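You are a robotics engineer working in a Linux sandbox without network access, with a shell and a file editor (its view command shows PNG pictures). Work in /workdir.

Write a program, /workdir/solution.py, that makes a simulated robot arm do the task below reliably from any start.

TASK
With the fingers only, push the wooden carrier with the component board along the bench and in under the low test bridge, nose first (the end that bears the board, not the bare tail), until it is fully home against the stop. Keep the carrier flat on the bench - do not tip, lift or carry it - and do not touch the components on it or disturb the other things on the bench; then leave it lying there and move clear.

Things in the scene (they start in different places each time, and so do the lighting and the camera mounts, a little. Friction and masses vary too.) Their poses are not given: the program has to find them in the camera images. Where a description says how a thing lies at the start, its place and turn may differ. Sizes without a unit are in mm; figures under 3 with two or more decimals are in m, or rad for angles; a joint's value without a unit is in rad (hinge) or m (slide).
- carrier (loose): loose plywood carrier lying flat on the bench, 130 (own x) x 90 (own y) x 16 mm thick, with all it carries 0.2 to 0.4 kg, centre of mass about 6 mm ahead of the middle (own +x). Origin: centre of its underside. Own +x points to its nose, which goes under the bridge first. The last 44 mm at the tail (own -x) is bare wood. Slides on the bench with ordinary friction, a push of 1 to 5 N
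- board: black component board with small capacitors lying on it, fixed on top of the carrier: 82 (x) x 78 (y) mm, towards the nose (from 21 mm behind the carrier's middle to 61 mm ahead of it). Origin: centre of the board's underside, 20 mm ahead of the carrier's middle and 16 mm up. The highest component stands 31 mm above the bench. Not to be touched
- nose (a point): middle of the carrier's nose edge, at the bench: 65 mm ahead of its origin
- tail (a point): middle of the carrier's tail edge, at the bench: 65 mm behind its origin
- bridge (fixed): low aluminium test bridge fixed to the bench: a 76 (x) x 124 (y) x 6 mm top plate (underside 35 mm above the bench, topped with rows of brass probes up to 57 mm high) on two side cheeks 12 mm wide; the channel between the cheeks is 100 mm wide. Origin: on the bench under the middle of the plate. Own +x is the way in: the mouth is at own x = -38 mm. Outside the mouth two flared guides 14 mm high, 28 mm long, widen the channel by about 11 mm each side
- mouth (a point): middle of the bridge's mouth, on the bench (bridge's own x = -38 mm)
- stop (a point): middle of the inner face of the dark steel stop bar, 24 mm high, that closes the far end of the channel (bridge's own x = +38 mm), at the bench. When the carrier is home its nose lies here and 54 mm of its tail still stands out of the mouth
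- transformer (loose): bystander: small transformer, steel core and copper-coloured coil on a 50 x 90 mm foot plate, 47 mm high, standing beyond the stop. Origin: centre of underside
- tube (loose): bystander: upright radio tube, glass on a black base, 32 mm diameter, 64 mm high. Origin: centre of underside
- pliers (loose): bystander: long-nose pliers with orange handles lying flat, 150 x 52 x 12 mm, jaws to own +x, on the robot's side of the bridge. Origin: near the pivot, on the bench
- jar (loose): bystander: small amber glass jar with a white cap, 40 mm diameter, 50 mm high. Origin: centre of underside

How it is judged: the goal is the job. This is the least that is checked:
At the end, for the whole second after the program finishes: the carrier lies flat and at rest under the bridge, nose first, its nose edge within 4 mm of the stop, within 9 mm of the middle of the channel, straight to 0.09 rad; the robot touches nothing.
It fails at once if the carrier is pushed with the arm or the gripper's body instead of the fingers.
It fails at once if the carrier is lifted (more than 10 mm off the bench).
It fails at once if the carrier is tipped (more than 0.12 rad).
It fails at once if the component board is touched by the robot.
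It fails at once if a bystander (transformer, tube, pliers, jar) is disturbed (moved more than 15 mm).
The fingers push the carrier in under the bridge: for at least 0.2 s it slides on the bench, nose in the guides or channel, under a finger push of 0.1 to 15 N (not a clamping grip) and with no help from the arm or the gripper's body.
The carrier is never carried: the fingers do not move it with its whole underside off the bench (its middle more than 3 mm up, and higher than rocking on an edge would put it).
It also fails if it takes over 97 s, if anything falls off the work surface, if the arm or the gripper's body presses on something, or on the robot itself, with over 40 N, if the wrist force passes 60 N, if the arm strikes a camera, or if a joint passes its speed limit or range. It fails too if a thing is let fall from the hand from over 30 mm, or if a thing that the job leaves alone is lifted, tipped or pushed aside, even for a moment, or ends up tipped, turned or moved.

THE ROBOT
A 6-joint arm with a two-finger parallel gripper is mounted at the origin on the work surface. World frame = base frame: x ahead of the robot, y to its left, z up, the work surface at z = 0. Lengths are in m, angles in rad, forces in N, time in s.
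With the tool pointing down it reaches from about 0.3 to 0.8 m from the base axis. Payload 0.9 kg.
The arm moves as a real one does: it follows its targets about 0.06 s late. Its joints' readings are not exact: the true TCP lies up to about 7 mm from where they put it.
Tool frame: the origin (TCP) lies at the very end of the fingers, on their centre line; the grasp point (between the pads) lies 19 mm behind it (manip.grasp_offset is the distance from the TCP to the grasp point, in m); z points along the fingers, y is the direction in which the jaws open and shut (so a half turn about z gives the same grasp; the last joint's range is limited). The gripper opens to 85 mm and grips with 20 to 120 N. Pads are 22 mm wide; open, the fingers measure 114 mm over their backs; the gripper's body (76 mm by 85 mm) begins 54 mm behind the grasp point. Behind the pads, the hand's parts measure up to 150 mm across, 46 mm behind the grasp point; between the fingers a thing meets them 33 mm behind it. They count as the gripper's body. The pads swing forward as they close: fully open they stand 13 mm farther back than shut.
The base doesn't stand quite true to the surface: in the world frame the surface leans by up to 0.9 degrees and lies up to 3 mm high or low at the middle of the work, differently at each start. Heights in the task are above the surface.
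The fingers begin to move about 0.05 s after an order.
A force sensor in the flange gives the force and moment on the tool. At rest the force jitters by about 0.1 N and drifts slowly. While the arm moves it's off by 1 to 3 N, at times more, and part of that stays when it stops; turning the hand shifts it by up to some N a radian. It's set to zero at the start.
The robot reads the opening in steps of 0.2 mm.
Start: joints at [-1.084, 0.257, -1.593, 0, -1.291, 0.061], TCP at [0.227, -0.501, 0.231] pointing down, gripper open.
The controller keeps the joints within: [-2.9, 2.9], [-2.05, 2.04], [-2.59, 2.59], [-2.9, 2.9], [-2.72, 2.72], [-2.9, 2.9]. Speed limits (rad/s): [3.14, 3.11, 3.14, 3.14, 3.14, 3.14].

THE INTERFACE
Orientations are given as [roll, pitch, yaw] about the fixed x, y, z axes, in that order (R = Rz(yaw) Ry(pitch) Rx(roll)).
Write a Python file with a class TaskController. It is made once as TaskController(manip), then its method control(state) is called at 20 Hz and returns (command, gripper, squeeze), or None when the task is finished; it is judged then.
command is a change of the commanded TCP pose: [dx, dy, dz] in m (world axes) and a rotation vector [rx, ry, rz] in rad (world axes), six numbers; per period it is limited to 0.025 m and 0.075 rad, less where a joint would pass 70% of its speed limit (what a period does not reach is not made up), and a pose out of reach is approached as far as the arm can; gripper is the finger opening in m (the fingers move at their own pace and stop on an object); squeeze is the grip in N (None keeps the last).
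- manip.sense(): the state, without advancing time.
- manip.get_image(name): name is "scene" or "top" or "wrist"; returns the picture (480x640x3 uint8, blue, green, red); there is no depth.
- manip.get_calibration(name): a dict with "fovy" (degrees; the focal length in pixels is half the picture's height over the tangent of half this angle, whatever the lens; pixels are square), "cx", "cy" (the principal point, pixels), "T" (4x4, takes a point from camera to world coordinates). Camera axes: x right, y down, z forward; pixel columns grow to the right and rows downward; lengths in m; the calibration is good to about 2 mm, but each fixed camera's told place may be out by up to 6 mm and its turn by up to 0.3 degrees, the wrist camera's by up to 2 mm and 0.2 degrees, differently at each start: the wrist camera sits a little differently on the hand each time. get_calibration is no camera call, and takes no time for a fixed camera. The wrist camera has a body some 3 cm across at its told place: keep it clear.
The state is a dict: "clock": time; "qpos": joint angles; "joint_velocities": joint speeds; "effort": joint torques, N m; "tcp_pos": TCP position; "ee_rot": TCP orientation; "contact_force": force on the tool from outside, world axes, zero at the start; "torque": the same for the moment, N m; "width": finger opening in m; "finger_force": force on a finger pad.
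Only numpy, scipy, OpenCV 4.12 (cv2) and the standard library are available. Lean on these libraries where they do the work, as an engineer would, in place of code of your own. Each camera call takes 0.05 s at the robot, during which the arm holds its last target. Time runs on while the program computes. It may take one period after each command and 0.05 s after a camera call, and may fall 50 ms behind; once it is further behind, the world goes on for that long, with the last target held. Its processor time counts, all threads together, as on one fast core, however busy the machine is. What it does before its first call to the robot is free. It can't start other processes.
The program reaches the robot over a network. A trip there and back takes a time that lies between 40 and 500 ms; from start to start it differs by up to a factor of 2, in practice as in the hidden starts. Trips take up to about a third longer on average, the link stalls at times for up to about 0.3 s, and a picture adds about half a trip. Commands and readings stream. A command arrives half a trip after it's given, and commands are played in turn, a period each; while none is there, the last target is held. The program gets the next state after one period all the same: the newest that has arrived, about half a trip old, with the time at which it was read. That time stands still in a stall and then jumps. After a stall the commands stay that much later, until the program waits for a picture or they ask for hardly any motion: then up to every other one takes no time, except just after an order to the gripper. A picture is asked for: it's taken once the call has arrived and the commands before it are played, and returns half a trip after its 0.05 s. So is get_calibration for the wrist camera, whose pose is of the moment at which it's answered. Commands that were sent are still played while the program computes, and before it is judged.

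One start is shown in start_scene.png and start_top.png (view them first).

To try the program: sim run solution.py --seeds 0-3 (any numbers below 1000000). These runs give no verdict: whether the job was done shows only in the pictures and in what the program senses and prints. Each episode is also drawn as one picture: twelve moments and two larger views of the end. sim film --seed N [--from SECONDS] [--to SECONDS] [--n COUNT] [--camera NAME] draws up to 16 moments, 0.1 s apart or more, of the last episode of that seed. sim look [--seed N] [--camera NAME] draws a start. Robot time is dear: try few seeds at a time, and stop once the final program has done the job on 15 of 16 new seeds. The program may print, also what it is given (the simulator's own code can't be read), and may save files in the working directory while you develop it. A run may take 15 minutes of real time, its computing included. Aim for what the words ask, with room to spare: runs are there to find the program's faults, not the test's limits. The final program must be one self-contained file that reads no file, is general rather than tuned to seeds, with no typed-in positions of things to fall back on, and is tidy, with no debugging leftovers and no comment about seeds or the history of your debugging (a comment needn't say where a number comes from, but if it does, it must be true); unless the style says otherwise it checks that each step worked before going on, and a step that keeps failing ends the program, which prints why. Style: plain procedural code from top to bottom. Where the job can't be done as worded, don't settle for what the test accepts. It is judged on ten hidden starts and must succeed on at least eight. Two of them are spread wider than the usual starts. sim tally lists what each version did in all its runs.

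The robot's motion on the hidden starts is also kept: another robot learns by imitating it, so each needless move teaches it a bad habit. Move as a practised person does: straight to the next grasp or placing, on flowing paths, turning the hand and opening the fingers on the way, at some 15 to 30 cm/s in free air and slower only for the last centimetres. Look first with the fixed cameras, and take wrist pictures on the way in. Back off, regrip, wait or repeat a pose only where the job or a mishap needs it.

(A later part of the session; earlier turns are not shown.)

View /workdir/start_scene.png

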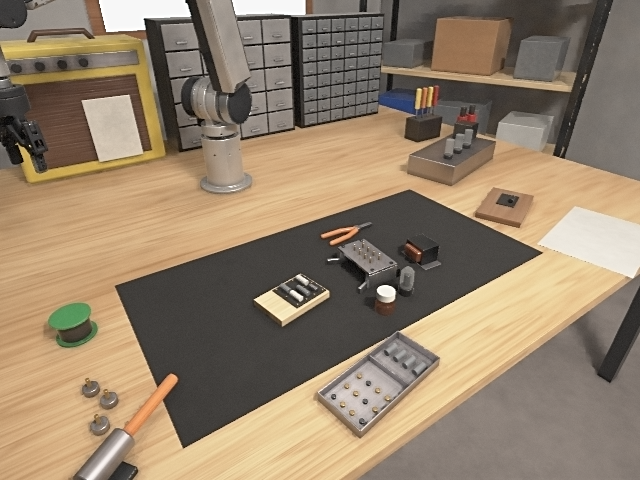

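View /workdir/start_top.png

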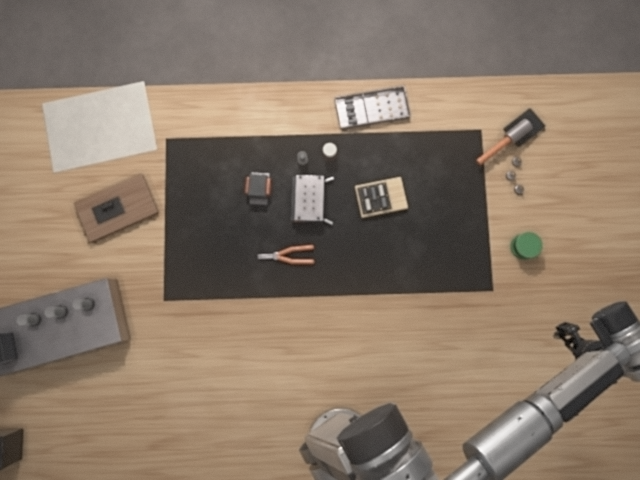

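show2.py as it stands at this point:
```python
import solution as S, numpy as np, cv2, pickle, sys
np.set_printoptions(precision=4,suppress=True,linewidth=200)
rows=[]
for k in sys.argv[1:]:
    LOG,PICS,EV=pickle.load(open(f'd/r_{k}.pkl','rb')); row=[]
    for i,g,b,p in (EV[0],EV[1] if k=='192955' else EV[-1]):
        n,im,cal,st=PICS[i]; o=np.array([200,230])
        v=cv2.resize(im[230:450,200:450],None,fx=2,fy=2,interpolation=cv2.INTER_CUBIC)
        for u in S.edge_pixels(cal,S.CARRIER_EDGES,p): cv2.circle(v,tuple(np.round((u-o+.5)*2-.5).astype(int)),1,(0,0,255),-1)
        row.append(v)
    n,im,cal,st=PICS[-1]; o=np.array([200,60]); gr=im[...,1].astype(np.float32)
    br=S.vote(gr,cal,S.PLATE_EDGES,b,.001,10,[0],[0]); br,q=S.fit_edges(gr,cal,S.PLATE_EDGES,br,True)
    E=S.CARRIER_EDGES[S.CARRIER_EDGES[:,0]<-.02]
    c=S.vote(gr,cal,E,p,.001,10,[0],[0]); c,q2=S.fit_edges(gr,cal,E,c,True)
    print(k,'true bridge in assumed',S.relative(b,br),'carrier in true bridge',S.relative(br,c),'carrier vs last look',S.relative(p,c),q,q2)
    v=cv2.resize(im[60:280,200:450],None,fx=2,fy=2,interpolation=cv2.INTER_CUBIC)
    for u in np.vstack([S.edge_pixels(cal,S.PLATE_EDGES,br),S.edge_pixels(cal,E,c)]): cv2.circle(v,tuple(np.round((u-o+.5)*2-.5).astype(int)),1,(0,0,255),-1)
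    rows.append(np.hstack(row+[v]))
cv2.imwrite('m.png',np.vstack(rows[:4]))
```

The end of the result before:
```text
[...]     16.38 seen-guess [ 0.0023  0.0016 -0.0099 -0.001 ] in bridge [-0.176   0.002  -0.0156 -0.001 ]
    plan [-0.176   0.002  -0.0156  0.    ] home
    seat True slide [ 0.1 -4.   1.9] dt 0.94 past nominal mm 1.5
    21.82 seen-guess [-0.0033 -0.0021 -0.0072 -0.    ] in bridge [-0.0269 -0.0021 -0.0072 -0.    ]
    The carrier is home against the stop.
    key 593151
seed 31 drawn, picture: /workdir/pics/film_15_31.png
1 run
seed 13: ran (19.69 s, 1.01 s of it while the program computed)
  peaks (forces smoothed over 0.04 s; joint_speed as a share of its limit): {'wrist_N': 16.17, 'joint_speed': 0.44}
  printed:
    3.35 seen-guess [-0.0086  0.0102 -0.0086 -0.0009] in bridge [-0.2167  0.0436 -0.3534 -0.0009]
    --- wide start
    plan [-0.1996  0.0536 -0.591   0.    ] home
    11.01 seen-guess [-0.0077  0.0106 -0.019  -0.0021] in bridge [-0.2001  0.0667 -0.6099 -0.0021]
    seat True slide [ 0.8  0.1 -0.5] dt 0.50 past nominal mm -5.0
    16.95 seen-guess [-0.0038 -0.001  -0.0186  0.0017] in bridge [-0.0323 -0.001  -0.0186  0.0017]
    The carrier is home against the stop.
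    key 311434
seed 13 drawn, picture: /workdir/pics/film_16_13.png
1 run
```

```bash
cd /workdir; sed -i 's/br=S.vote(gr,cal,S.PLATE_EDGES,b,.001,10,\[0\],\[0\]); br,q=S.fit_edges(gr,cal,S.PLATE_EDGES,br,True)/br,q=best(S.PLATE_EDGES,b)/; s/c=S.vote(gr,cal,E,p,.001,10,\[0\],\[0\]); c,q2=S.fit_edges(gr,cal,E,c,True)/c,q2=best(E,p)/; s/^rows=\[\]/rows=[]\ndef best(E,g): return max((S.fit_edges(gr,cal,E,r,True) for r in S.rough_poses(gr,cal,E,g,[0])),key=lambda f:f[1])/' show2.py; python3 show2.py 593151 311434 651159 823873 448802 192955; cat solution.py
```

View /workdir/m.png

View /workdir/pics/film_15_31.png

```text
593151 true bridge in assumed [ 0.0008  0.0032 -0.0068 -0.0008] carrier in true bridge [-0.0261 -0.0034  0.0017  0.0015] carrier vs last look [0.0016 0.0021 0.0022 0.0007] 1.0 1.0
311434 true bridge in assumed [-0.0054  0.0002 -0.0092 -0.0011] carrier in true bridge [-0.0269 -0.0001  0.0076  0.0024] carrier vs last look [-0.      0.0013  0.017  -0.0004] 0.9791666666666666 1.0
651159 true bridge in assumed [ 0.0011 -0.0018 -0.0126 -0.0018] carrier in true bridge [-0.0272  0.0002  0.0066 -0.0003] carrier vs last look [-0.0003  0.0001  0.0018 -0.0006] 0.9895833333333334 1.0
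823873 true bridge in assumed [ 0.0016  0.0007 -0.0071 -0.0008] carrier in true bridge [-0.0268 -0.0016  0.0055  0.0017] carrier vs last look [0.0009 0.     0.0166 0.0012] 1.0 1.0
448802 true bridge in assumed [-0.0004  0.0015 -0.0113 -0.0001] carrier in true bridge [-0.0265 -0.0031  0.005   0.0019] carrier vs last look [0.0006 0.0009 0.0055 0.0007] 0.9375 1.0
192955 true bridge in assumed [-0.0024  0.0032  0.0059 -0.0057] carrier in true bridge [-0.0271 -0.0001 -0.0007  0.0005] carrier vs last look [ 0.0061  0.0007  0.0118 -0.0012] 0.9791666666666666 1.0
"""Push the carrier in under the test bridge with two spread fingers.

The top camera finds the carrier and the bridge. On the way in, the wrist camera
places the carrier (and with it the bridge) in the arm's own frame. Two fingers on
one edge steer the carrier without slipping as long as the path is gentle enough, so
such a path is planned through the guides. A carrier too far off line for that is
first pushed on line from its side. The stop is found by force and the result is
checked by a last wrist picture.

Things have poses [x, y, yaw, bench height]; the hand has [x, y, yaw, TCP height].
"""
import cv2
import numpy as np
from scipy.ndimage import convolve1d, map_coordinates
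from scipy.optimize import least_squares

PERIOD = 0.05
PICTURE_TRIES = 3
MAX_PUSHES = 5

# Carrier and bridge, in their own frames.
HALF_LENGTH, HALF_WIDTH, THICKNESS = 0.065, 0.045, 0.016
MASS_X = 0.006
PLATE_TOP = 0.041
GUIDE_TIP_X, MOUTH_X, STOP_X = -0.066, -0.038, 0.038
HOME_X = STOP_X - HALF_LENGTH
# How far from the middle the carrier's sides may be along the way in, margins taken off.
LANE_X = [GUIDE_TIP_X - 0.102, GUIDE_TIP_X - 0.002, MOUTH_X]
LANE_HALF_WIDTH = [0.255, 0.055, 0.047]

# Hand.
OPENING = 0.070
TIP_SETBACK = 0.008        # the fingertips stand this far behind the TCP at OPENING
TIP_HEIGHT = 0.0075        # of the fingertips over the bench while pushing
FINGER_REACH = 0.012       # from the TCP to the edge being pushed
STANDOFF = 0.014           # gap at which the fingers come down beside an edge
HIGH_LOOK, LOW_LOOK = 0.12, 0.085
CLEAR_HEIGHT = 0.045       # the fingertips pass over the components from here up
# The hand's pose on the carrier for a push at the tail, and the direction of that push.
TAIL_HAND = np.array([-HALF_LENGTH - FINGER_REACH, 0, -np.pi, TIP_HEIGHT - TIP_SETBACK])
FORWARD = np.array([1, 0, 0, 0])
SIDE_HAND_YAW = -np.pi / 2  # on the carrier, for a push at either side
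# The wrist picture is free above FINGER_ROW, and between the fingers down to PALM_ROW.
FINGER_ROW, PALM_ROW, GAP_HALF_COLUMNS = 290, 422, 92

# Limits within which the carrier follows the fingers without slipping or pivoting.
MAX_SIDE_RATIO = 0.3       # sideways over forward force
MAX_LEVER = 0.026          # offset of the push from the middle between the fingers
TAIL_FRICTION_RADIUS, SIDE_FRICTION_RADIUS = 0.072, 0.058
MAX_SIDE_SHIFT = 0.012     # of the hand along the carrier's side

# Motion.
TRAVEL_SPEED, LANDING_SPEED, PUSH_SPEED, SEAT_SPEED = 0.27, 0.12, 0.065, 0.011
TURN_LENGTH = 0.2          # a radian of hand turn takes as long as this much travel
SEAT_GAP = 0.007           # the last stretch before the stop is made by feel
SEAT_LEAD = 0.0045         # the target never leads the arm by more, which caps the force
SEAT_OVERRUN = 0.008
SEAT_FORCE, JAM_FORCE = 4.0, 12.0

# Top camera search: the arm's reach ahead of it (x from, x to, y from, y to).
WORK_AREA = (0.3, 0.8, -0.45, 0.45)
CELL, PATCH = 0.004, 55


class JobFailed(Exception):
    """A step kept failing; the message says why."""


# ---------------------------------------------------------------- geometry

def wrap(angle):
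    return (angle + np.pi) % (2 * np.pi) - np.pi


def turn(xy, angle):
    """Rotate planar points about the origin."""
    xy = np.asarray(xy)
    c, s = np.cos(angle), np.sin(angle)
    return np.stack([c * xy[..., 0] - s * xy[..., 1], s * xy[..., 0] + c * xy[..., 1]], -1)


def compose(frame, local):
    """The pose(s) `local`, given in `frame`, in the frame's own parent."""
    frame, local = np.asarray(frame), np.asarray(local)
    xy = frame[..., :2] + turn(local[..., :2], frame[..., 2])
    return np.concatenate([xy, frame[..., 2:] + local[..., 2:]], -1)


def relative(frame, pose):
    """`pose` as seen from `frame`."""
    return np.r_[turn(pose[:2] - frame[:2], -frame[2]), wrap(pose[2] - frame[2]), pose[3] - frame[3]]


def project(calibration, points):
    """Pixels of world points."""
    camera = calibration["T"]
    p = (points - camera[:3, 3]) @ camera[:3, :3]
    focal = 240 / np.tan(np.radians(calibration["fovy"]) / 2)
    return p[..., :2] / p[..., 2:] * focal + [calibration["cx"], calibration["cy"]]


def rectangle(x0, x1, y0, y1):
    return np.array([[x0, y0], [x1, y0], [x1, y1], [x0, y1]])


# ---------------------------------------------------------------- vision

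def edge_model(corners, height, dark_inside=False):
    """Points along an outline as rows [x, y, direction towards the dark side, height]."""
    rows = []
    for a, b in zip(corners, np.roll(corners, -1, axis=0)):
        outward = np.arctan2(a[0] - b[0], b[1] - a[1])
        for u in np.linspace(0.06, 0.94, 24):
            rows.append([*(a + u * (b - a)), outward + np.pi * dark_inside, height])
    return np.array(rows)


def make_templates(layers, degrees):
    """Plan views (yaw, picture, mask) of (polygon, brightness) layers painted in turn."""
    templates = []
    for yaw in np.radians(degrees):
        fine = np.zeros((4 * PATCH, 4 * PATCH), np.float32)
        for polygon, brightness in layers:
            pixels = turn(polygon, yaw) * 4 / CELL + 2 * PATCH - 0.5
            cv2.fillConvexPoly(fine, np.round(pixels).astype(np.int32), brightness)
        picture, cover = (cv2.resize(layer, (PATCH, PATCH), interpolation=cv2.INTER_AREA)
                          for layer in (fine, np.sign(fine)))
        templates.append((yaw, picture, (cover > 0.99).astype(np.float32)))
    return templates


CARRIER_SHAPE = rectangle(-HALF_LENGTH, HALF_LENGTH, -HALF_WIDTH, HALF_WIDTH)
BOARD_SHAPE = rectangle(-0.021, 0.061, -0.039, 0.039)
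PLATE_SHAPE = rectangle(MOUTH_X, STOP_X, -0.062, 0.062)
CARRIER_TOP, CARRIER_FOOT = edge_model(CARRIER_SHAPE, THICKNESS), edge_model(CARRIER_SHAPE, 0)
CARRIER_EDGES = np.vstack([CARRIER_TOP, edge_model(BOARD_SHAPE, THICKNESS + 0.001, dark_inside=True)])
PLATE_EDGES = edge_model(PLATE_SHAPE, PLATE_TOP)
CARRIER_TEMPLATES = make_templates(
    [(rectangle(-0.073, 0.073, -0.053, 0.053), 1), (CARRIER_SHAPE, 3), (BOARD_SHAPE, 1)], range(0, 360, 10))
PLATE_TEMPLATES = make_templates(
    [(rectangle(-0.056, 0.056, -0.074, 0.074), 1), (PLATE_SHAPE, 3)], range(0, 180, 10))


def match_templates(channel, calibration, templates, height, area):
    """Best (score, pose) of the templates in a plan view of `area` at `height`."""
    half = PATCH // 2
    xs = np.arange(area[0] - half * CELL, area[1] + half * CELL, CELL)
    ys = np.arange(area[2] - half * CELL, area[3] + half * CELL, CELL)
    pixels = project(calibration, np.dstack(np.meshgrid(xs, ys, [height])))
    plan = cv2.remap(channel, pixels.astype(np.float32), None, cv2.INTER_LINEAR, borderMode=cv2.BORDER_REFLECT)
    matches = []
    for yaw, picture, mask in templates:
        scores = cv2.matchTemplate(plan, picture, cv2.TM_CCOEFF_NORMED, mask=mask)
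        _, score, _, (i, j) = cv2.minMaxLoc(np.nan_to_num(scores, posinf=0, neginf=0))
        matches.append((score, np.array([xs[i + half], ys[j + half], yaw, 0.0])))
    return max(matches, key=lambda match: match[0])


def edge_pixels(calibration, edges, pose):
    return project(calibration, compose(pose, edges)[..., [0, 1, 3]])


def edge_normals(calibration, edges, pose):
    """Unit vectors in the picture across each edge, from bright to dark."""
    along = edge_pixels(calibration, compose(edges, [0, 0.001, 0, 0]), pose) - edge_pixels(calibration, edges, pose)
    return turn(along, np.pi / 2) / np.linalg.norm(along, axis=1, keepdims=True)


def contrast(grey, pixels, step):
    """Brightness a step before the pixels less that a step after them."""
    before, after = (map_coordinates(grey, [p[..., 1], p[..., 0]], order=1, mode="nearest")
                     for p in (pixels - step, pixels + step))
    return before - after


def fit_edges(grey, calibration, edges, pose, fit_height):
    """Refine a pose that is right to a few pixels. Returns it and the share of edge points that agree.

    Blur makes bright areas look larger, so a common shift of all edges is fitted as well.
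    """
    free = np.array([1, 1, 1, fit_height])
    for reach in (3.0, 2.5, 2.0):
        pixels, normals = edge_pixels(calibration, edges, pose), edge_normals(calibration, edges, pose)
        shifts = np.arange(-reach, reach + 0.05, 0.125)
        profiles = contrast(grey, pixels[:, None] + shifts[:, None] * normals[:, None], 0.75 * normals[:, None])
        best = shifts[profiles.argmax(1)]
        found = (profiles.max(1) > 10) & (np.abs(best) < reach)

        def residuals(unknowns):
            change, swell = unknowns[:4], unknowns[4]
            moved = edge_pixels(calibration, edges, pose + free * change) - pixels
            return np.r_[((moved * normals).sum(1) + swell - best)[found], 5 * change, swell]

        fit = least_squares(residuals, np.zeros(5), loss="soft_l1", f_scale=0.5, x_scale="jac", ftol=1e-3)
        pose = pose + free * fit.x[:4]
    return pose, np.sum(np.abs(fit.fun[:-5]) < 1) / max(len(edges), 1)


def clear_of_hand(calibration, pixels):
    """Which pixels of a wrist picture the hand leaves free."""
    in_gap = np.abs(pixels[..., 0] - calibration["cx"]) < GAP_HALF_COLUMNS
    return pixels[..., 1] < np.where(in_gap, PALM_ROW, FINGER_ROW)


def survey(manip):
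    """Poses of the carrier and the bridge from the top camera."""
    calibration = manip.get_calibration("top")
    for _ in range(PICTURE_TRIES):
        blue, _, red = cv2.split(manip.get_image("top").astype(np.float32))
        carrier_score, carrier = match_templates(red - blue, calibration, CARRIER_TEMPLATES, THICKNESS, WORK_AREA)
        ahead = compose(carrier, [0.2, 0, 0, 0])
        area = np.repeat(ahead[:2], 2) + [-0.2, 0.2, -0.2, 0.2]
        bridge_score, bridge = match_templates(red, calibration, PLATE_TEMPLATES, PLATE_TOP, area)
        if relative(bridge, carrier)[0] > 0:  # the mouth is the side that faces the carrier
            bridge[2] -= np.pi
        carrier, carrier_share = fit_edges(red, calibration, CARRIER_EDGES, carrier, fit_height=False)
        bridge, bridge_share = fit_edges(red, calibration, PLATE_EDGES, bridge, fit_height=False)
        if min(carrier_score, bridge_score) > 0.55 and min(carrier_share, bridge_share) > 0.35:
            return carrier, bridge
    raise JobFailed("the top camera does not show the carrier and the bridge clearly")


def wrist_edges(calibration, carrier, bridge):
    """The carrier's edges outside the bridge, with the foot of any side that faces the camera."""
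    drop = edge_pixels(calibration, CARRIER_FOOT, carrier) - edge_pixels(calibration, CARRIER_TOP, carrier)
    side_shows = (drop * edge_normals(calibration, CARRIER_TOP, carrier)).sum(1) > 4
    edges = np.vstack([CARRIER_EDGES, CARRIER_FOOT[side_shows]])
    depth = min(relative(bridge, carrier)[0], HOME_X)
    return edges[depth + edges[:, 0] < MOUTH_X]


def edge_scores(grey, calibration, edges, poses, blur):
    """How well the edges show within `blur` pixels in a wrist picture, for each of some similar poses."""
    pixels = edge_pixels(calibration, edges, poses[:, None])
    free = clear_of_hand(calibration, pixels)
    step = blur * edge_normals(calibration, edges, poses.mean(0))
    votes = np.tanh(contrast(np.log(grey + 30), pixels, step) / 0.6) * free
    return votes.sum(1) / (free.sum(1) + len(edges))


def rough_poses(grey, calibration, edges, guess, yaws):
    """The most promising distinct poses on a grid round `guess`."""
    steps = np.arange(-0.027, 0.028, 0.0015)
    poses = guess + np.stack(np.meshgrid(steps, steps, yaws, [-0.007, 0, 0.007]), -1).reshape(-1, 4)
    scores = edge_scores(grey, calibration, edges[::4], poses, 2.0)
    picks = []
    for _ in range(8):
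        picks.append(poses[scores.argmax()])
        scores[np.linalg.norm((poses - picks[-1])[:, [0, 1, 3]], axis=1) < 0.004] = -np.inf
    return picks


def locate_carrier(manip, guess, bridge):
    """The carrier's pose from the wrist camera, given a guess good to some 25 mm and 0.2 rad.

    Its parallel edges lie close together, so several rough poses are refined and the best is kept.
    """
    for attempt in range(PICTURE_TRIES):
        grey = manip.get_image("wrist")[..., 1].astype(np.float32)
        calibration = manip.get_calibration("wrist")
        edges = wrist_edges(calibration, guess, bridge)
        yaws = np.arange(-2 * attempt, 2 * attempt + 1) * 0.05  # the search widens after a miss
        fits = []
        for rough in rough_poses(grey, calibration, edges, guess, yaws):
            visible = clear_of_hand(calibration, edge_pixels(calibration, edges, rough))
            fits.append(fit_edges(grey, calibration, edges[visible], rough, fit_height=True))
        poses, shares = map(np.array, zip(*fits))
        pose, share = fits[np.argmax(shares * edge_scores(grey, calibration, edges, poses, 1.0))]
        if share > 0.5 and abs(pose[3]) < 0.018:
            return pose
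    raise JobFailed("the wrist camera does not show the carrier where it should be")


# ---------------------------------------------------------------- push planning (bridge frame)

def slide(start, forward, sideways, turning):
    """Carrier poses from steps of its centre of mass, given in the carrier's own axes."""
    yaw = start[2] + np.r_[0, np.cumsum(turning)]
    steps = turn(np.column_stack([forward, sideways]), (yaw[1:] + yaw[:-1]) / 2)
    centre = compose(start, [MASS_X, 0, 0, 0])[:2] + np.vstack([[0, 0], np.cumsum(steps, axis=0)])
    return compose(np.column_stack([centre, yaw, np.full(len(yaw), start[3])]), [-MASS_X, 0, 0, 0])


def plan_tail_push(start):
    """The gentlest path home when pushed at the tail, and whether it stays in the lane."""
    knots, count = 6, 40
    spread = np.array([np.interp(np.linspace(0, knots - 1, count), range(knots), row) for row in np.eye(knots)])
    flanks = np.array([[x, y, 0, 0] for x in (HALF_LENGTH, 0.04, 0.015, -0.01) for y in (-HALF_WIDTH, HALF_WIDTH)])
    distance = max(HOME_X - start[0], 0.002)

    def path_of(controls):
        step = np.full(count, distance * (1 + 0.2 * controls[-1]) / count)
        ratio = MAX_SIDE_RATIO * controls[:knots] @ spread
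        lever = MAX_LEVER * controls[knots:-1] @ spread
        curvature = -((HALF_LENGTH + MASS_X) * ratio + lever) / TAIL_FRICTION_RADIUS ** 2
        return slide(start, step, step * ratio, step * curvature)

    def overhang(path):
        points = compose(path[:, None], flanks)
        return np.maximum(np.abs(points[..., 1]) - np.interp(points[..., 0], LANE_X, LANE_HALF_WIDTH), 0).max(1)

    def residuals(controls):
        path = path_of(controls)
        miss = (path[-1, :3] - [HOME_X, 0, 0]) / [0.0002, 0.0003, 0.003]
        return np.r_[overhang(path) / 0.0002, miss, path[-count // 4:, 2] / 0.05, controls[:-1]]

    path = path_of(least_squares(residuals, np.zeros(2 * knots + 1), bounds=(-1, 1), ftol=1e-3, max_nfev=40).x)
    return path, overhang(path).max() < 0.001 and abs(path[-1, 1]) < 0.002 and abs(path[-1, 2]) < 0.02


def plan_side_push(start):
    """The arc that best lines the carrier up when pushed at its side.

    Returns the path, the side to push on (+1 left, -1 right) and the hand's place along it.
    """
    side = np.copysign(1, compose(start, [HALF_LENGTH, 0, 0, 0])[1])
    count = 16

    def path_of(controls):
        step = np.full(count, 0.1 * controls[0] / count)
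        curvature = side * controls[1] * (MAX_LEVER + MAX_SIDE_SHIFT / 2) / SIDE_FRICTION_RADIUS ** 2
        return slide(start, 0 * step, -side * step, -step * curvature)

    def residuals(controls):
        end = path_of(controls)[-1]
        return [compose(end, [HALF_LENGTH, 0, 0, 0])[1] / 0.002, end[2] / 0.1, 0.5 * controls[1]]

    controls = least_squares(residuals, [0.3, 0], bounds=([0.02, -1], [1, 1])).x
    return path_of(controls), side, np.clip(MASS_X + controls[1] * MAX_LEVER, -MAX_SIDE_SHIFT, MAX_SIDE_SHIFT)


def plan_push(start):
    """The next push: (carrier path, hand pose on the carrier, push direction on the carrier, goes home)."""
    path, in_lane = plan_tail_push(start)
    if in_lane or compose(start, [HALF_LENGTH, 0, 0, 0])[0] > GUIDE_TIP_X + 0.005:
        return path, TAIL_HAND, FORWARD, True
    path, side, shift = plan_side_push(start)
    hand = np.array([shift, side * (HALF_WIDTH + FINGER_REACH), SIDE_HAND_YAW, TAIL_HAND[3]])
    return path, hand, np.array([0, -side, 0, 0]), False


def is_at_stop(pose):
    """Whether the carrier lies straight and so deep in the channel that only the stop can have halted it."""
    return abs(pose[0] - HOME_X) < 0.009 and abs(pose[1]) < 0.009 and abs(pose[2]) < 0.06


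# ---------------------------------------------------------------- motion
# These are generators of commands. `target` is the commanded hand pose, updated in place.

def hand_pose(state):
    return np.array([*state["tcp_pos"][:2], state["ee_rot"][2], state["tcp_pos"][2]])


def hand_error(state, target):
    error = hand_pose(state) - target
    error[2] = wrap(error[2])
    return error


def check_arrival(manip, target):
    """With the arm at rest: if it has not followed the commands in full, go on from where it is."""
    error = hand_error(manip.sense(), target)
    if np.linalg.norm(error[[0, 1, 3]]) > 0.003 or abs(error[2]) > 0.015:
        target += error


def command(target, pose):
    dx, dy, dyaw, dz = pose - target
    target[:] = pose
    return np.array([dx, dy, dz, 0, 0, dyaw]), OPENING, None


def glide(manip, target, legs, guarded=True):
    """Move smoothly through (pose, speed) legs, rounding the corners.

    Returns the forces met on the way, or None if the hand was blocked.
    """
    poses = np.array([target] + [pose for pose, _ in legs])
    poses[:, 2] = np.unwrap(poses[:, 2])
    change = np.diff(poses, axis=0)
    lengths = np.maximum(np.linalg.norm(change[:, [0, 1, 3]], axis=1), TURN_LENGTH * np.abs(change[:, 2]))
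    times = np.r_[0, np.cumsum(lengths / [speed for _, speed in legs])]
    window = np.hanning(9)
    ticks = np.arange(-2 * PERIOD, times[-1] + 4 * PERIOD, PERIOD)
    track = np.column_stack([np.interp(ticks, times, column) for column in poses.T])
    rest = manip.sense()["contact_force"].copy()
    forces = []
    for pose in convolve1d(track, window / window.sum(), axis=0, mode="nearest"):
        yield command(target, pose)
        state = manip.sense()
        forces.append(state["contact_force"].copy())
        if guarded and np.linalg.norm(forces[-1] - rest) > JAM_FORCE:
            back = hand_error(state, target)
            for _ in range(2):
                yield command(target, target + back / 2)
            return None
    return np.array(forces)


def seat(manip, target, heading, sliding_force):
    """Creep along `heading` until the force rises over that of sliding. Returns whether it did."""
    start = target.copy()
    for _ in range(round(6 / PERIOD)):
        state = manip.sense()
        if (sliding_force - state["contact_force"])[:2] @ heading > SEAT_FORCE:
            return True
        reached = state["tcp_pos"][:2]
        if (reached - start[:2]) @ heading > SEAT_GAP + SEAT_OVERRUN:
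            break
        step = np.clip(SEAT_LEAD - (target[:2] - reached) @ heading, 0, SEAT_SPEED * PERIOD)
        yield command(target, target + np.r_[step * heading, 0, 0])
    return False


def look_pose(carrier, direction, height):
    """Where the wrist camera sees the carrier past the fingers, on the way to a push in `direction`."""
    if direction[0]:
        return compose(carrier, [TAIL_HAND[0] - 0.022, 0, TAIL_HAND[2], height])
    return compose(carrier, [0, 0.04 - 0.02 * direction[1], SIDE_HAND_YAW, height])


# ---------------------------------------------------------------- the job

def job(manip):
    target = hand_pose(manip.sense())
    carrier, bridge = survey(manip)
    start = relative(bridge, carrier)
    path, hand, direction, goes_home = plan_push(start)

    # Fly in, then shift both things from the top camera's frame into the arm's own.
    legs = [(look_pose(carrier, direction, HIGH_LOOK), TRAVEL_SPEED)]
    if (yield from glide(manip, target, legs)) is None:
        raise JobFailed("the hand met something on the way to the carrier")
    shift = (locate_carrier(manip, carrier, bridge) - carrier) * [1, 1, 0, 1]
    carrier, bridge = carrier + shift, bridge + shift
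    check_arrival(manip, target)

    legs = []
    for _ in range(MAX_PUSHES):
        # Come down beside the edge and push along the planned path; find the stop by feel.
        if goes_home:
            path = path[path[:, 0] < HOME_X - SEAT_GAP - 0.001]
            path = np.vstack([path, [HOME_X - SEAT_GAP, 0, 0, 0]])
        beside = compose(carrier, hand - STANDOFF * direction)
        legs += [(beside + [0, 0, 0, 0.035], TRAVEL_SPEED), (beside, LANDING_SPEED)]
        legs += [(pose, PUSH_SPEED) for pose in compose(compose(bridge, path), hand)]
        forces = yield from glide(manip, target, legs)
        seated = False
        if forces is None:
            print("The push was blocked; looking again.")
        elif goes_home:
            seated = yield from seat(manip, target, turn([1, 0], bridge[2]), np.median(forces[-12:], axis=0))

        # Ease off the edge, rise to above the tail and see where the carrier is.
        pushed = compose(target, relative(hand, np.zeros(4)))
        off = compose(pushed, hand - STANDOFF * direction)
        expected = np.r_[pushed[:3], bridge[3]]
        legs = [(off, LANDING_SPEED), (off + [0, 0, 0, CLEAR_HEIGHT], TRAVEL_SPEED),
                (look_pose(expected, FORWARD, LOW_LOOK), TRAVEL_SPEED)]
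        yield from glide(manip, target, legs, guarded=False)
        carrier = locate_carrier(manip, expected, bridge)
        carrier[3] = bridge[3]  # the first picture shows more of the carrier and gives the better height
        check_arrival(manip, target)
        start = relative(bridge, carrier)
        if seated and is_at_stop(start):
            print("The carrier is home against the stop.")
            return

        path, hand, direction, goes_home = plan_push(start)
        legs = [] if goes_home else [(look_pose(carrier, direction, LOW_LOOK), TRAVEL_SPEED)]
    raise JobFailed(f"the carrier is not home after {MAX_PUSHES} pushes")


class TaskController:
    def __init__(self, manip):
        self.commands = job(manip)

    def control(self, state):
        try:
            return next(self.commands, None)
        except JobFailed as reason:
            print(f"Giving up: {reason}.")
            return None
```

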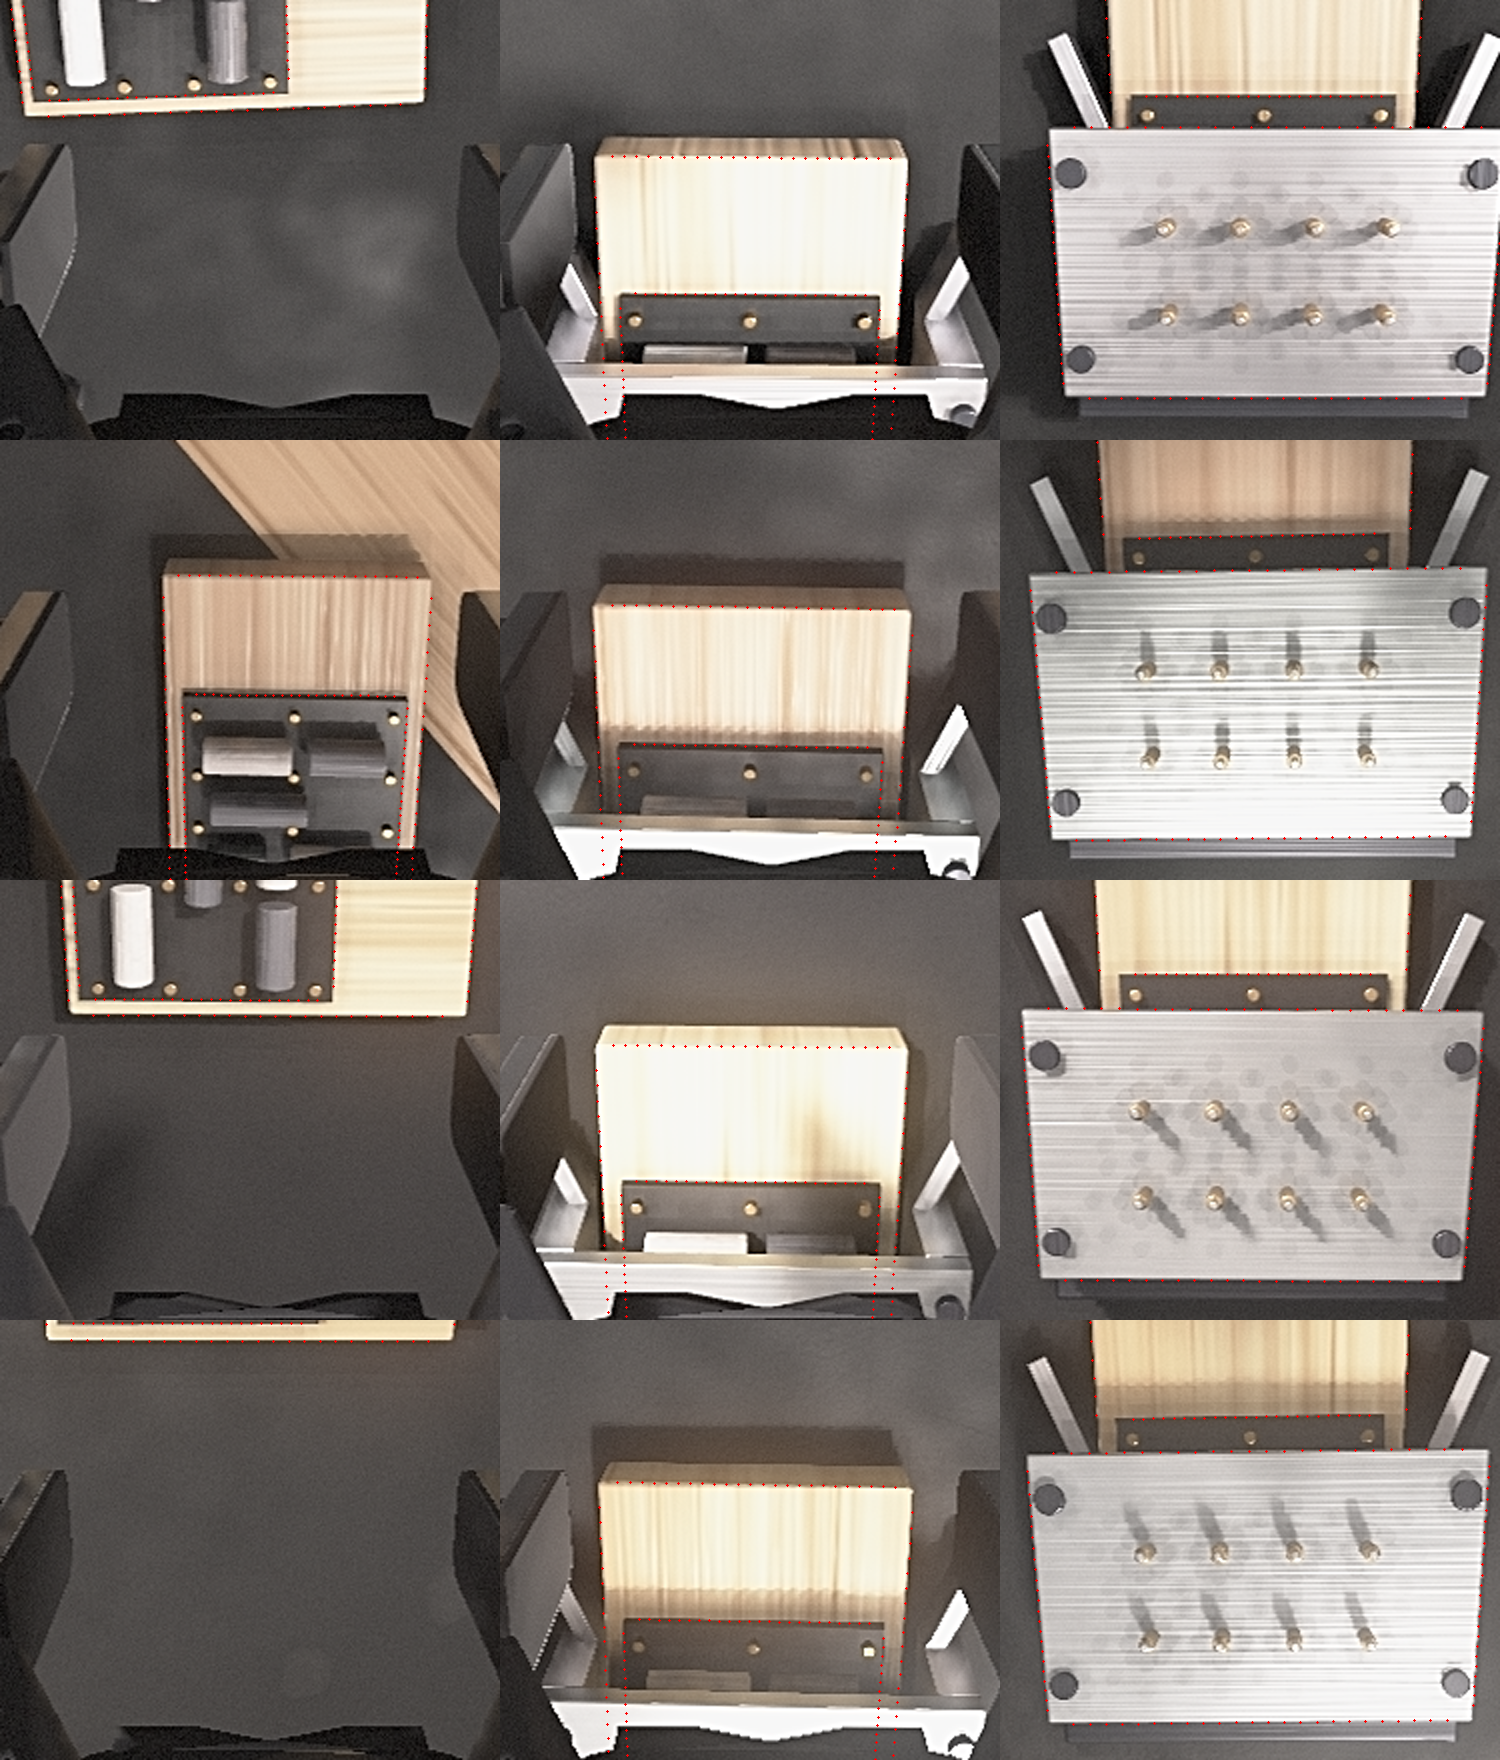

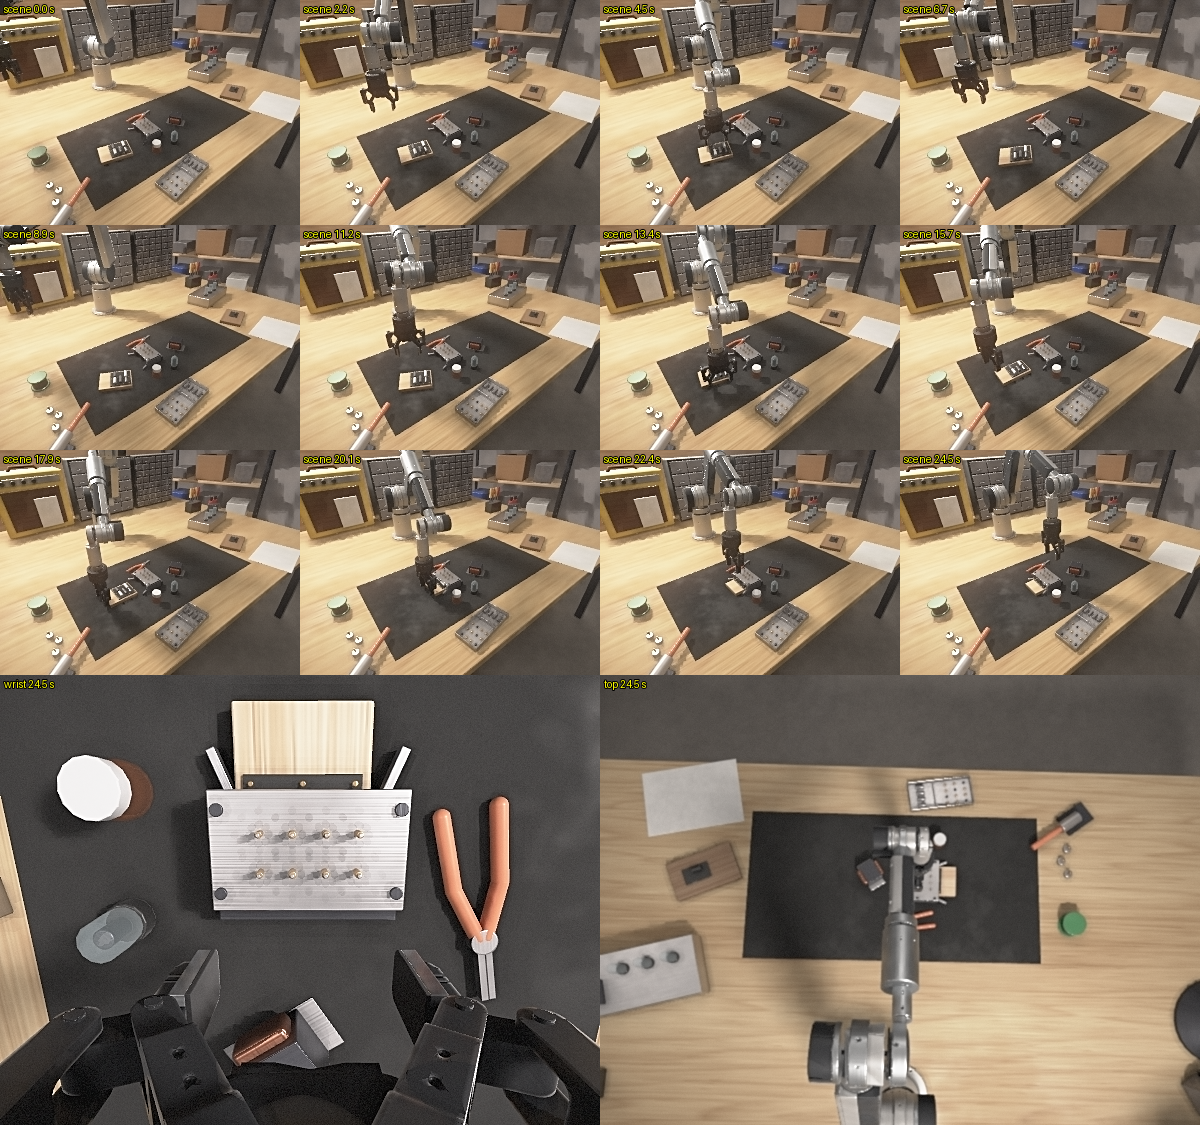

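```bash
cd /workdir; python3 - <<'E'
s=open('solution.py').read()
s=s.replace("def glide(manip, target, legs, guarded=True):","def glide(manip, target, legs, force_limit):").replace("if guarded and np.linalg.norm(forces[-1] - rest) > JAM_FORCE:","if np.linalg.norm(forces[-1] - rest) > force_limit:")
s=s.replace("(yield from glide(manip, target, legs)) is None","(yield from glide(manip, target, legs, COLLISION_FORCE)) is None").replace("forces = yield from glide(manip, target, legs)","forces = yield from glide(manip, target, legs, JAM_FORCE)").replace("legs, guarded=False)","legs, np.inf)")
s=s.replace("SEAT_FORCE, JAM_FORCE = 4.0, 12.0","SEAT_FORCE, JAM_FORCE, COLLISION_FORCE = 4.0, 12.0, 25.0")
s=s.replace('''        seated = False
        if forces is None:
            print("The push was blocked; looking again.")
        elif goes_home:
            seated =''','''        halted = forces is None
        if halted:
            print("The push was blocked; looking again.")
        elif goes_home:
            halted =''').replace("if seated and is_at_stop(start):","if halted and is_at_stop(start):")
s=s.replace("abs(pose[0] - HOME_X) < 0.009","abs(pose[0] - HOME_X) < 0.011")
open('solution.py','w').write(s)
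E
python3 - <<'E'
import pickle,numpy as np
LOG,PICS,EV=pickle.load(open('/workdir/d/r_327128.pkl','rb'))
print([(round(s['clock'],2),s['contact_force'].round(1).tolist(),round(s['tcp_pos'][2],3)) for s,r in LOG if np.linalg.norm(s['contact_force'])>5.5])
E
for s in $(seq 200 259); do sim look --seed $s --camera top; done | awk '{print $2}' > looks.txt
cat > t6.py <<'E'
import solution as S, numpy as np, cv2, pickle
np.set_printoptions(precision=4,suppress=True,linewidth=200); cv2.setNumThreads(1)
class M:
    def __init__(s,im,cal): s.im,s.cal=im,cal
    def get_image(s,n): return s.im
    def get_calibration(s,n): return s.cal
T=S.match_templates; sc=[]
def mt(*a):
    r=T(*a); sc.append(r[0]); return r
S.match_templates=mt
cal=pickle.load(open('d/p0.pkl','rb'))['top'][1]; R=[]; A=[]
for n,f in enumerate(open('looks.txt').read().split()):
    im=cv2.imread(f); sc.clear(); c,b=S.survey(M(im,cal)); R.append([*S.relative(b,c)[:3],*sc[:2]])
    if n%2: continue
    for which,p in (('car',c),('bri',b)):
        row=int(S.project(cal,np.r_[p[:2],0])[1])+(0 if which=='car' else 10)
        keep=np.zeros(im.shape[:2],np.uint8)
        for E,q in ((S.CARRIER_TOP,c),(S.PLATE_EDGES,b)): cv2.fillPoly(keep,[cv2.convexHull(S.edge_pixels(cal,E,q).round().astype(np.int32))],1)
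        j=im.copy(); h=min(70,305-row)
        if h<=0: continue
        j[row:row+h,180:480]=np.where(keep[row:row+h,180:480,None]>0,im[row:row+h,180:480],im[322:322+h,180:480]); sc.clear()
        try:
            c2,b2=S.survey(M(j,cal)); e=S.relative(b2,c2)-S.relative(b,c)
            if abs(e[:2]).max()>.003 or abs(e[2])>.02: print(n,which,e,np.array(sc))
            A.append(sc[:2])
        except S.JobFailed: print(n,which,'fail',np.array(sc[:2]))
R=np.array(R); print(R.min(0),R.max(0),np.min(A,0))
E
OMP_NUM_THREADS=1 python3 t6.py
```

```text
[(2.39, [-5.7, -1.9, -0.6], np.float64(0.151)), (2.44, [-5.6, -0.6, -1.2], np.float64(0.147)), (2.49, [-6.6, -1.9, -1.5], np.float64(0.143)), (2.54, [-7.2, -1.7, -0.2], np.float64(0.14)), (2.59, [-6.7, -1.7, -0.4], np.float64(0.137)), (2.64, [-5.7, -2.0, -0.2], np.float64(0.135)), (2.69, [-6.9, -2.3, -0.5], np.float64(0.132)), (2.74, [-6.1, -1.0, -1.2], np.float64(0.129)), (2.79, [-5.7, -1.3, -0.7], np.float64(0.126)), (2.84, [-6.1, -1.8, -0.6], np.float64(0.124)), (3.38, [-6.6, -2.6, -0.3], np.float64(0.12)), (3.42, [-6.5, -2.5, -0.3], np.float64(0.12)), (3.48, [-6.6, -2.3, -0.1], np.float64(0.12)), (3.52, [-6.6, -2.1, -0.2], np.float64(0.12)), (3.58, [-7.2, -2.1, 0.0], np.float64(0.12)), (3.62, [-7.3, -2.7, -0.3], np.float64(0.119)), (3.67, [-6.9, -2.0, 1.7], np.float64(0.116)), (3.73, [-6.9, -2.4, 1.3], np.float64(0.109)), (3.77, [-6.2, -3.1, 1.6], np.float64(0.099)), (3.83, [-5.7, -2.3, 0.7], np.float64(0.086)), (3.88, [-5.8, -1.7, 0.1], np.float64(0.072)), (3.92, [-7.3, -1.7, -0.6], np.float64(0.058)), (3.98, [-6.4, -2.4, -0.7], np.float64(0.045)), (4.03, [-6.6, -1.2, -0.6], np.float64(0.034)), (4.08, [-6.2, -2.5, -0.2], np.float64(0.024)), (4.12, [-6.1, -3.4, -0.6], np.float64(0.017)), (4.17, [-6.6, -2.4, -0.3], np.float64(0.011)), (4.22, [-5.4, -2.8, 0.2], np.float64(0.006)), (4.28, [-5.8, -2.3, 0.1], np.float64(0.001)), (4.33, [-8.0, -2.0, -1.3], np.float64(-0.002)), (4.38, [-8.0, -1.8, -0.8], np.float64(-0.004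)), (4.42, [-7.3, -1.8, -0.6], np.float64(-0.003)), (4.47, [-6.1, -1.6, -0.4], np.float64(-0.003)), (4.53, [-8.0, -1.7, -0.2], np.float64(-0.002)), (4.58, [-7.7, -2.2, -1.0], np.float64(-0.002)), (4.62, [-7.7, -2.3, -0.2], np.float64(-0.002)), (4.67, [-7.7, -1.8, -0.5], np.float64(-0.002)), (4.72, [-7.4, -1.6, -0.5], np.float64(-0.002)), (4.78, [-7.6, -2.4, -0.4], np.float64(-0.002)), (4.83, [-7.1, -1.6, -1.0], np.float64(-0.002)), (4.88, [-7.2, -1.8, -0.6], np.float64(-0.002)), (4.92, [-6.7, -1.1, -0.1], np.float64(-0.002)), (4.97, [-7.5, -1.8, 0.3], np.float64(-0.003)), (5.03, [-7.3, -1.7, 0.6], np.float64(-0.003)), (5.08, [-6.9, -2.3, 0.4], np.float64(-0.003)), (5.12, [-7.2, -2.2, -0.3], np.float64(-0.003)), (5.17, [-6.9, -2.4, -0.0], np.float64(-0.003)), (5.22, [-5.7, -2.1, 0.4], np.float64(-0.003)), (5.28, [-5.2, -2.3, -0.4], np.float64(-0.003)), (5.33, [-5.6, -1.3, -2.5], np.float64(-0.003)), (5.38, [-5.5, -1.0, -1.7], np.float64(-0.0)), (5.42, [-6.5, -1.7, -2.2], np.float64(0.006)), (5.47, [-6.6, -1.5, -1.2], np.float64(0.015)), (5.53, [-6.2, -1.6, 0.4], np.float64(0.025)), (5.58, [-6.4, -0.3, 0.5], np.float64(0.034)), (5.62, [-5.9, 0.0, -0.0], np.float64(0.041)), (10.82, [1.7, -8.8, 2.0], np.float64(-0.001)), (10.87, [1.4, -9.8, 2.1], np.float64(-0.001)), (10.92, [1.2, -11.3, 2.2], np.float64(-0.001)), (10.97, [0.7, -12.9, 2.3], np.float64(-0.001)), (11.02, [0.6, -14.2, 2.3], np.float64(-0.001)), (11.07, [0.5, -13.6, 2.6], np.float64(-0.001)), (11.12, [0.3, -13.8, 2.6], np.float64(-0.001))]
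2 car fail [0.7124 0.6103]
2 bri fail [0.7741 0.4602]
6 car fail [0.7323 0.5814]
8 car [-0.1492  0.0961  0.0454  0.    ] [0.7001 0.5812]
8 bri [-0.1491  0.0961  0.0455  0.    ] [0.7014 0.5812]
12 car fail [0.7097 0.6087]
12 bri fail [0.8759 0.5036]
14 car fail [0.7181 0.524 ]
14 bri fail [0.7635 0.545 ]
16 car fail [0.7122 0.6164]
16 bri fail [0.7122 0.6164]
18 car fail [0.7071 0.6147]
20 car fail [0.7553 0.4938]
22 car [ 0.1726  0.2281 -1.5919  0.    ] [0.7267 0.56  ]
24 car fail [0.7025 0.546 ]
24 bri fail [0.7025 0.546 ]
26 car [ 0.0086 -0.0943  1.6774  0.    ] [0.7756 0.5961]
28 car fail [0.7602 0.5487]
30 car fail [0.7426 0.6414]
30 bri fail [0.7767 0.5681]
36 car fail [0.7137 0.6579]
40 car fail [0.7199 0.5681]
40 bri fail [0.8037 0.587 ]
44 car fail [0.7428 0.4856]
46 car fail [0.7231 0.543 ]
46 bri fail [0.8313 0.5434]
48 car fail [0.7288 0.5112]
48 bri fail [0.8521 0.5296]
50 bri [ 0.1923  0.0981 -1.6854  0.    ] [0.7458 0.5583]
52 car [ 0.0349  0.1757 -1.5579  0.    ] [0.7162 0.614 ]
52 bri fail [0.7274 0.5492]
54 car fail [0.7009 0.5696]
54 bri fail [0.7009 0.5696]
56 car [ 0.1672  0.3925 -1.5746  0.    ] [0.7486 0.5872]
56 bri fail [0.787  0.5542]
58 bri fail [0.7095 0.6407]
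[-0.2139 -0.0338 -0.3335  0.8322  0.8591] [-0.1687  0.0332  0.3295  0.8858  0.9562] [0.7001 0.5583]
```

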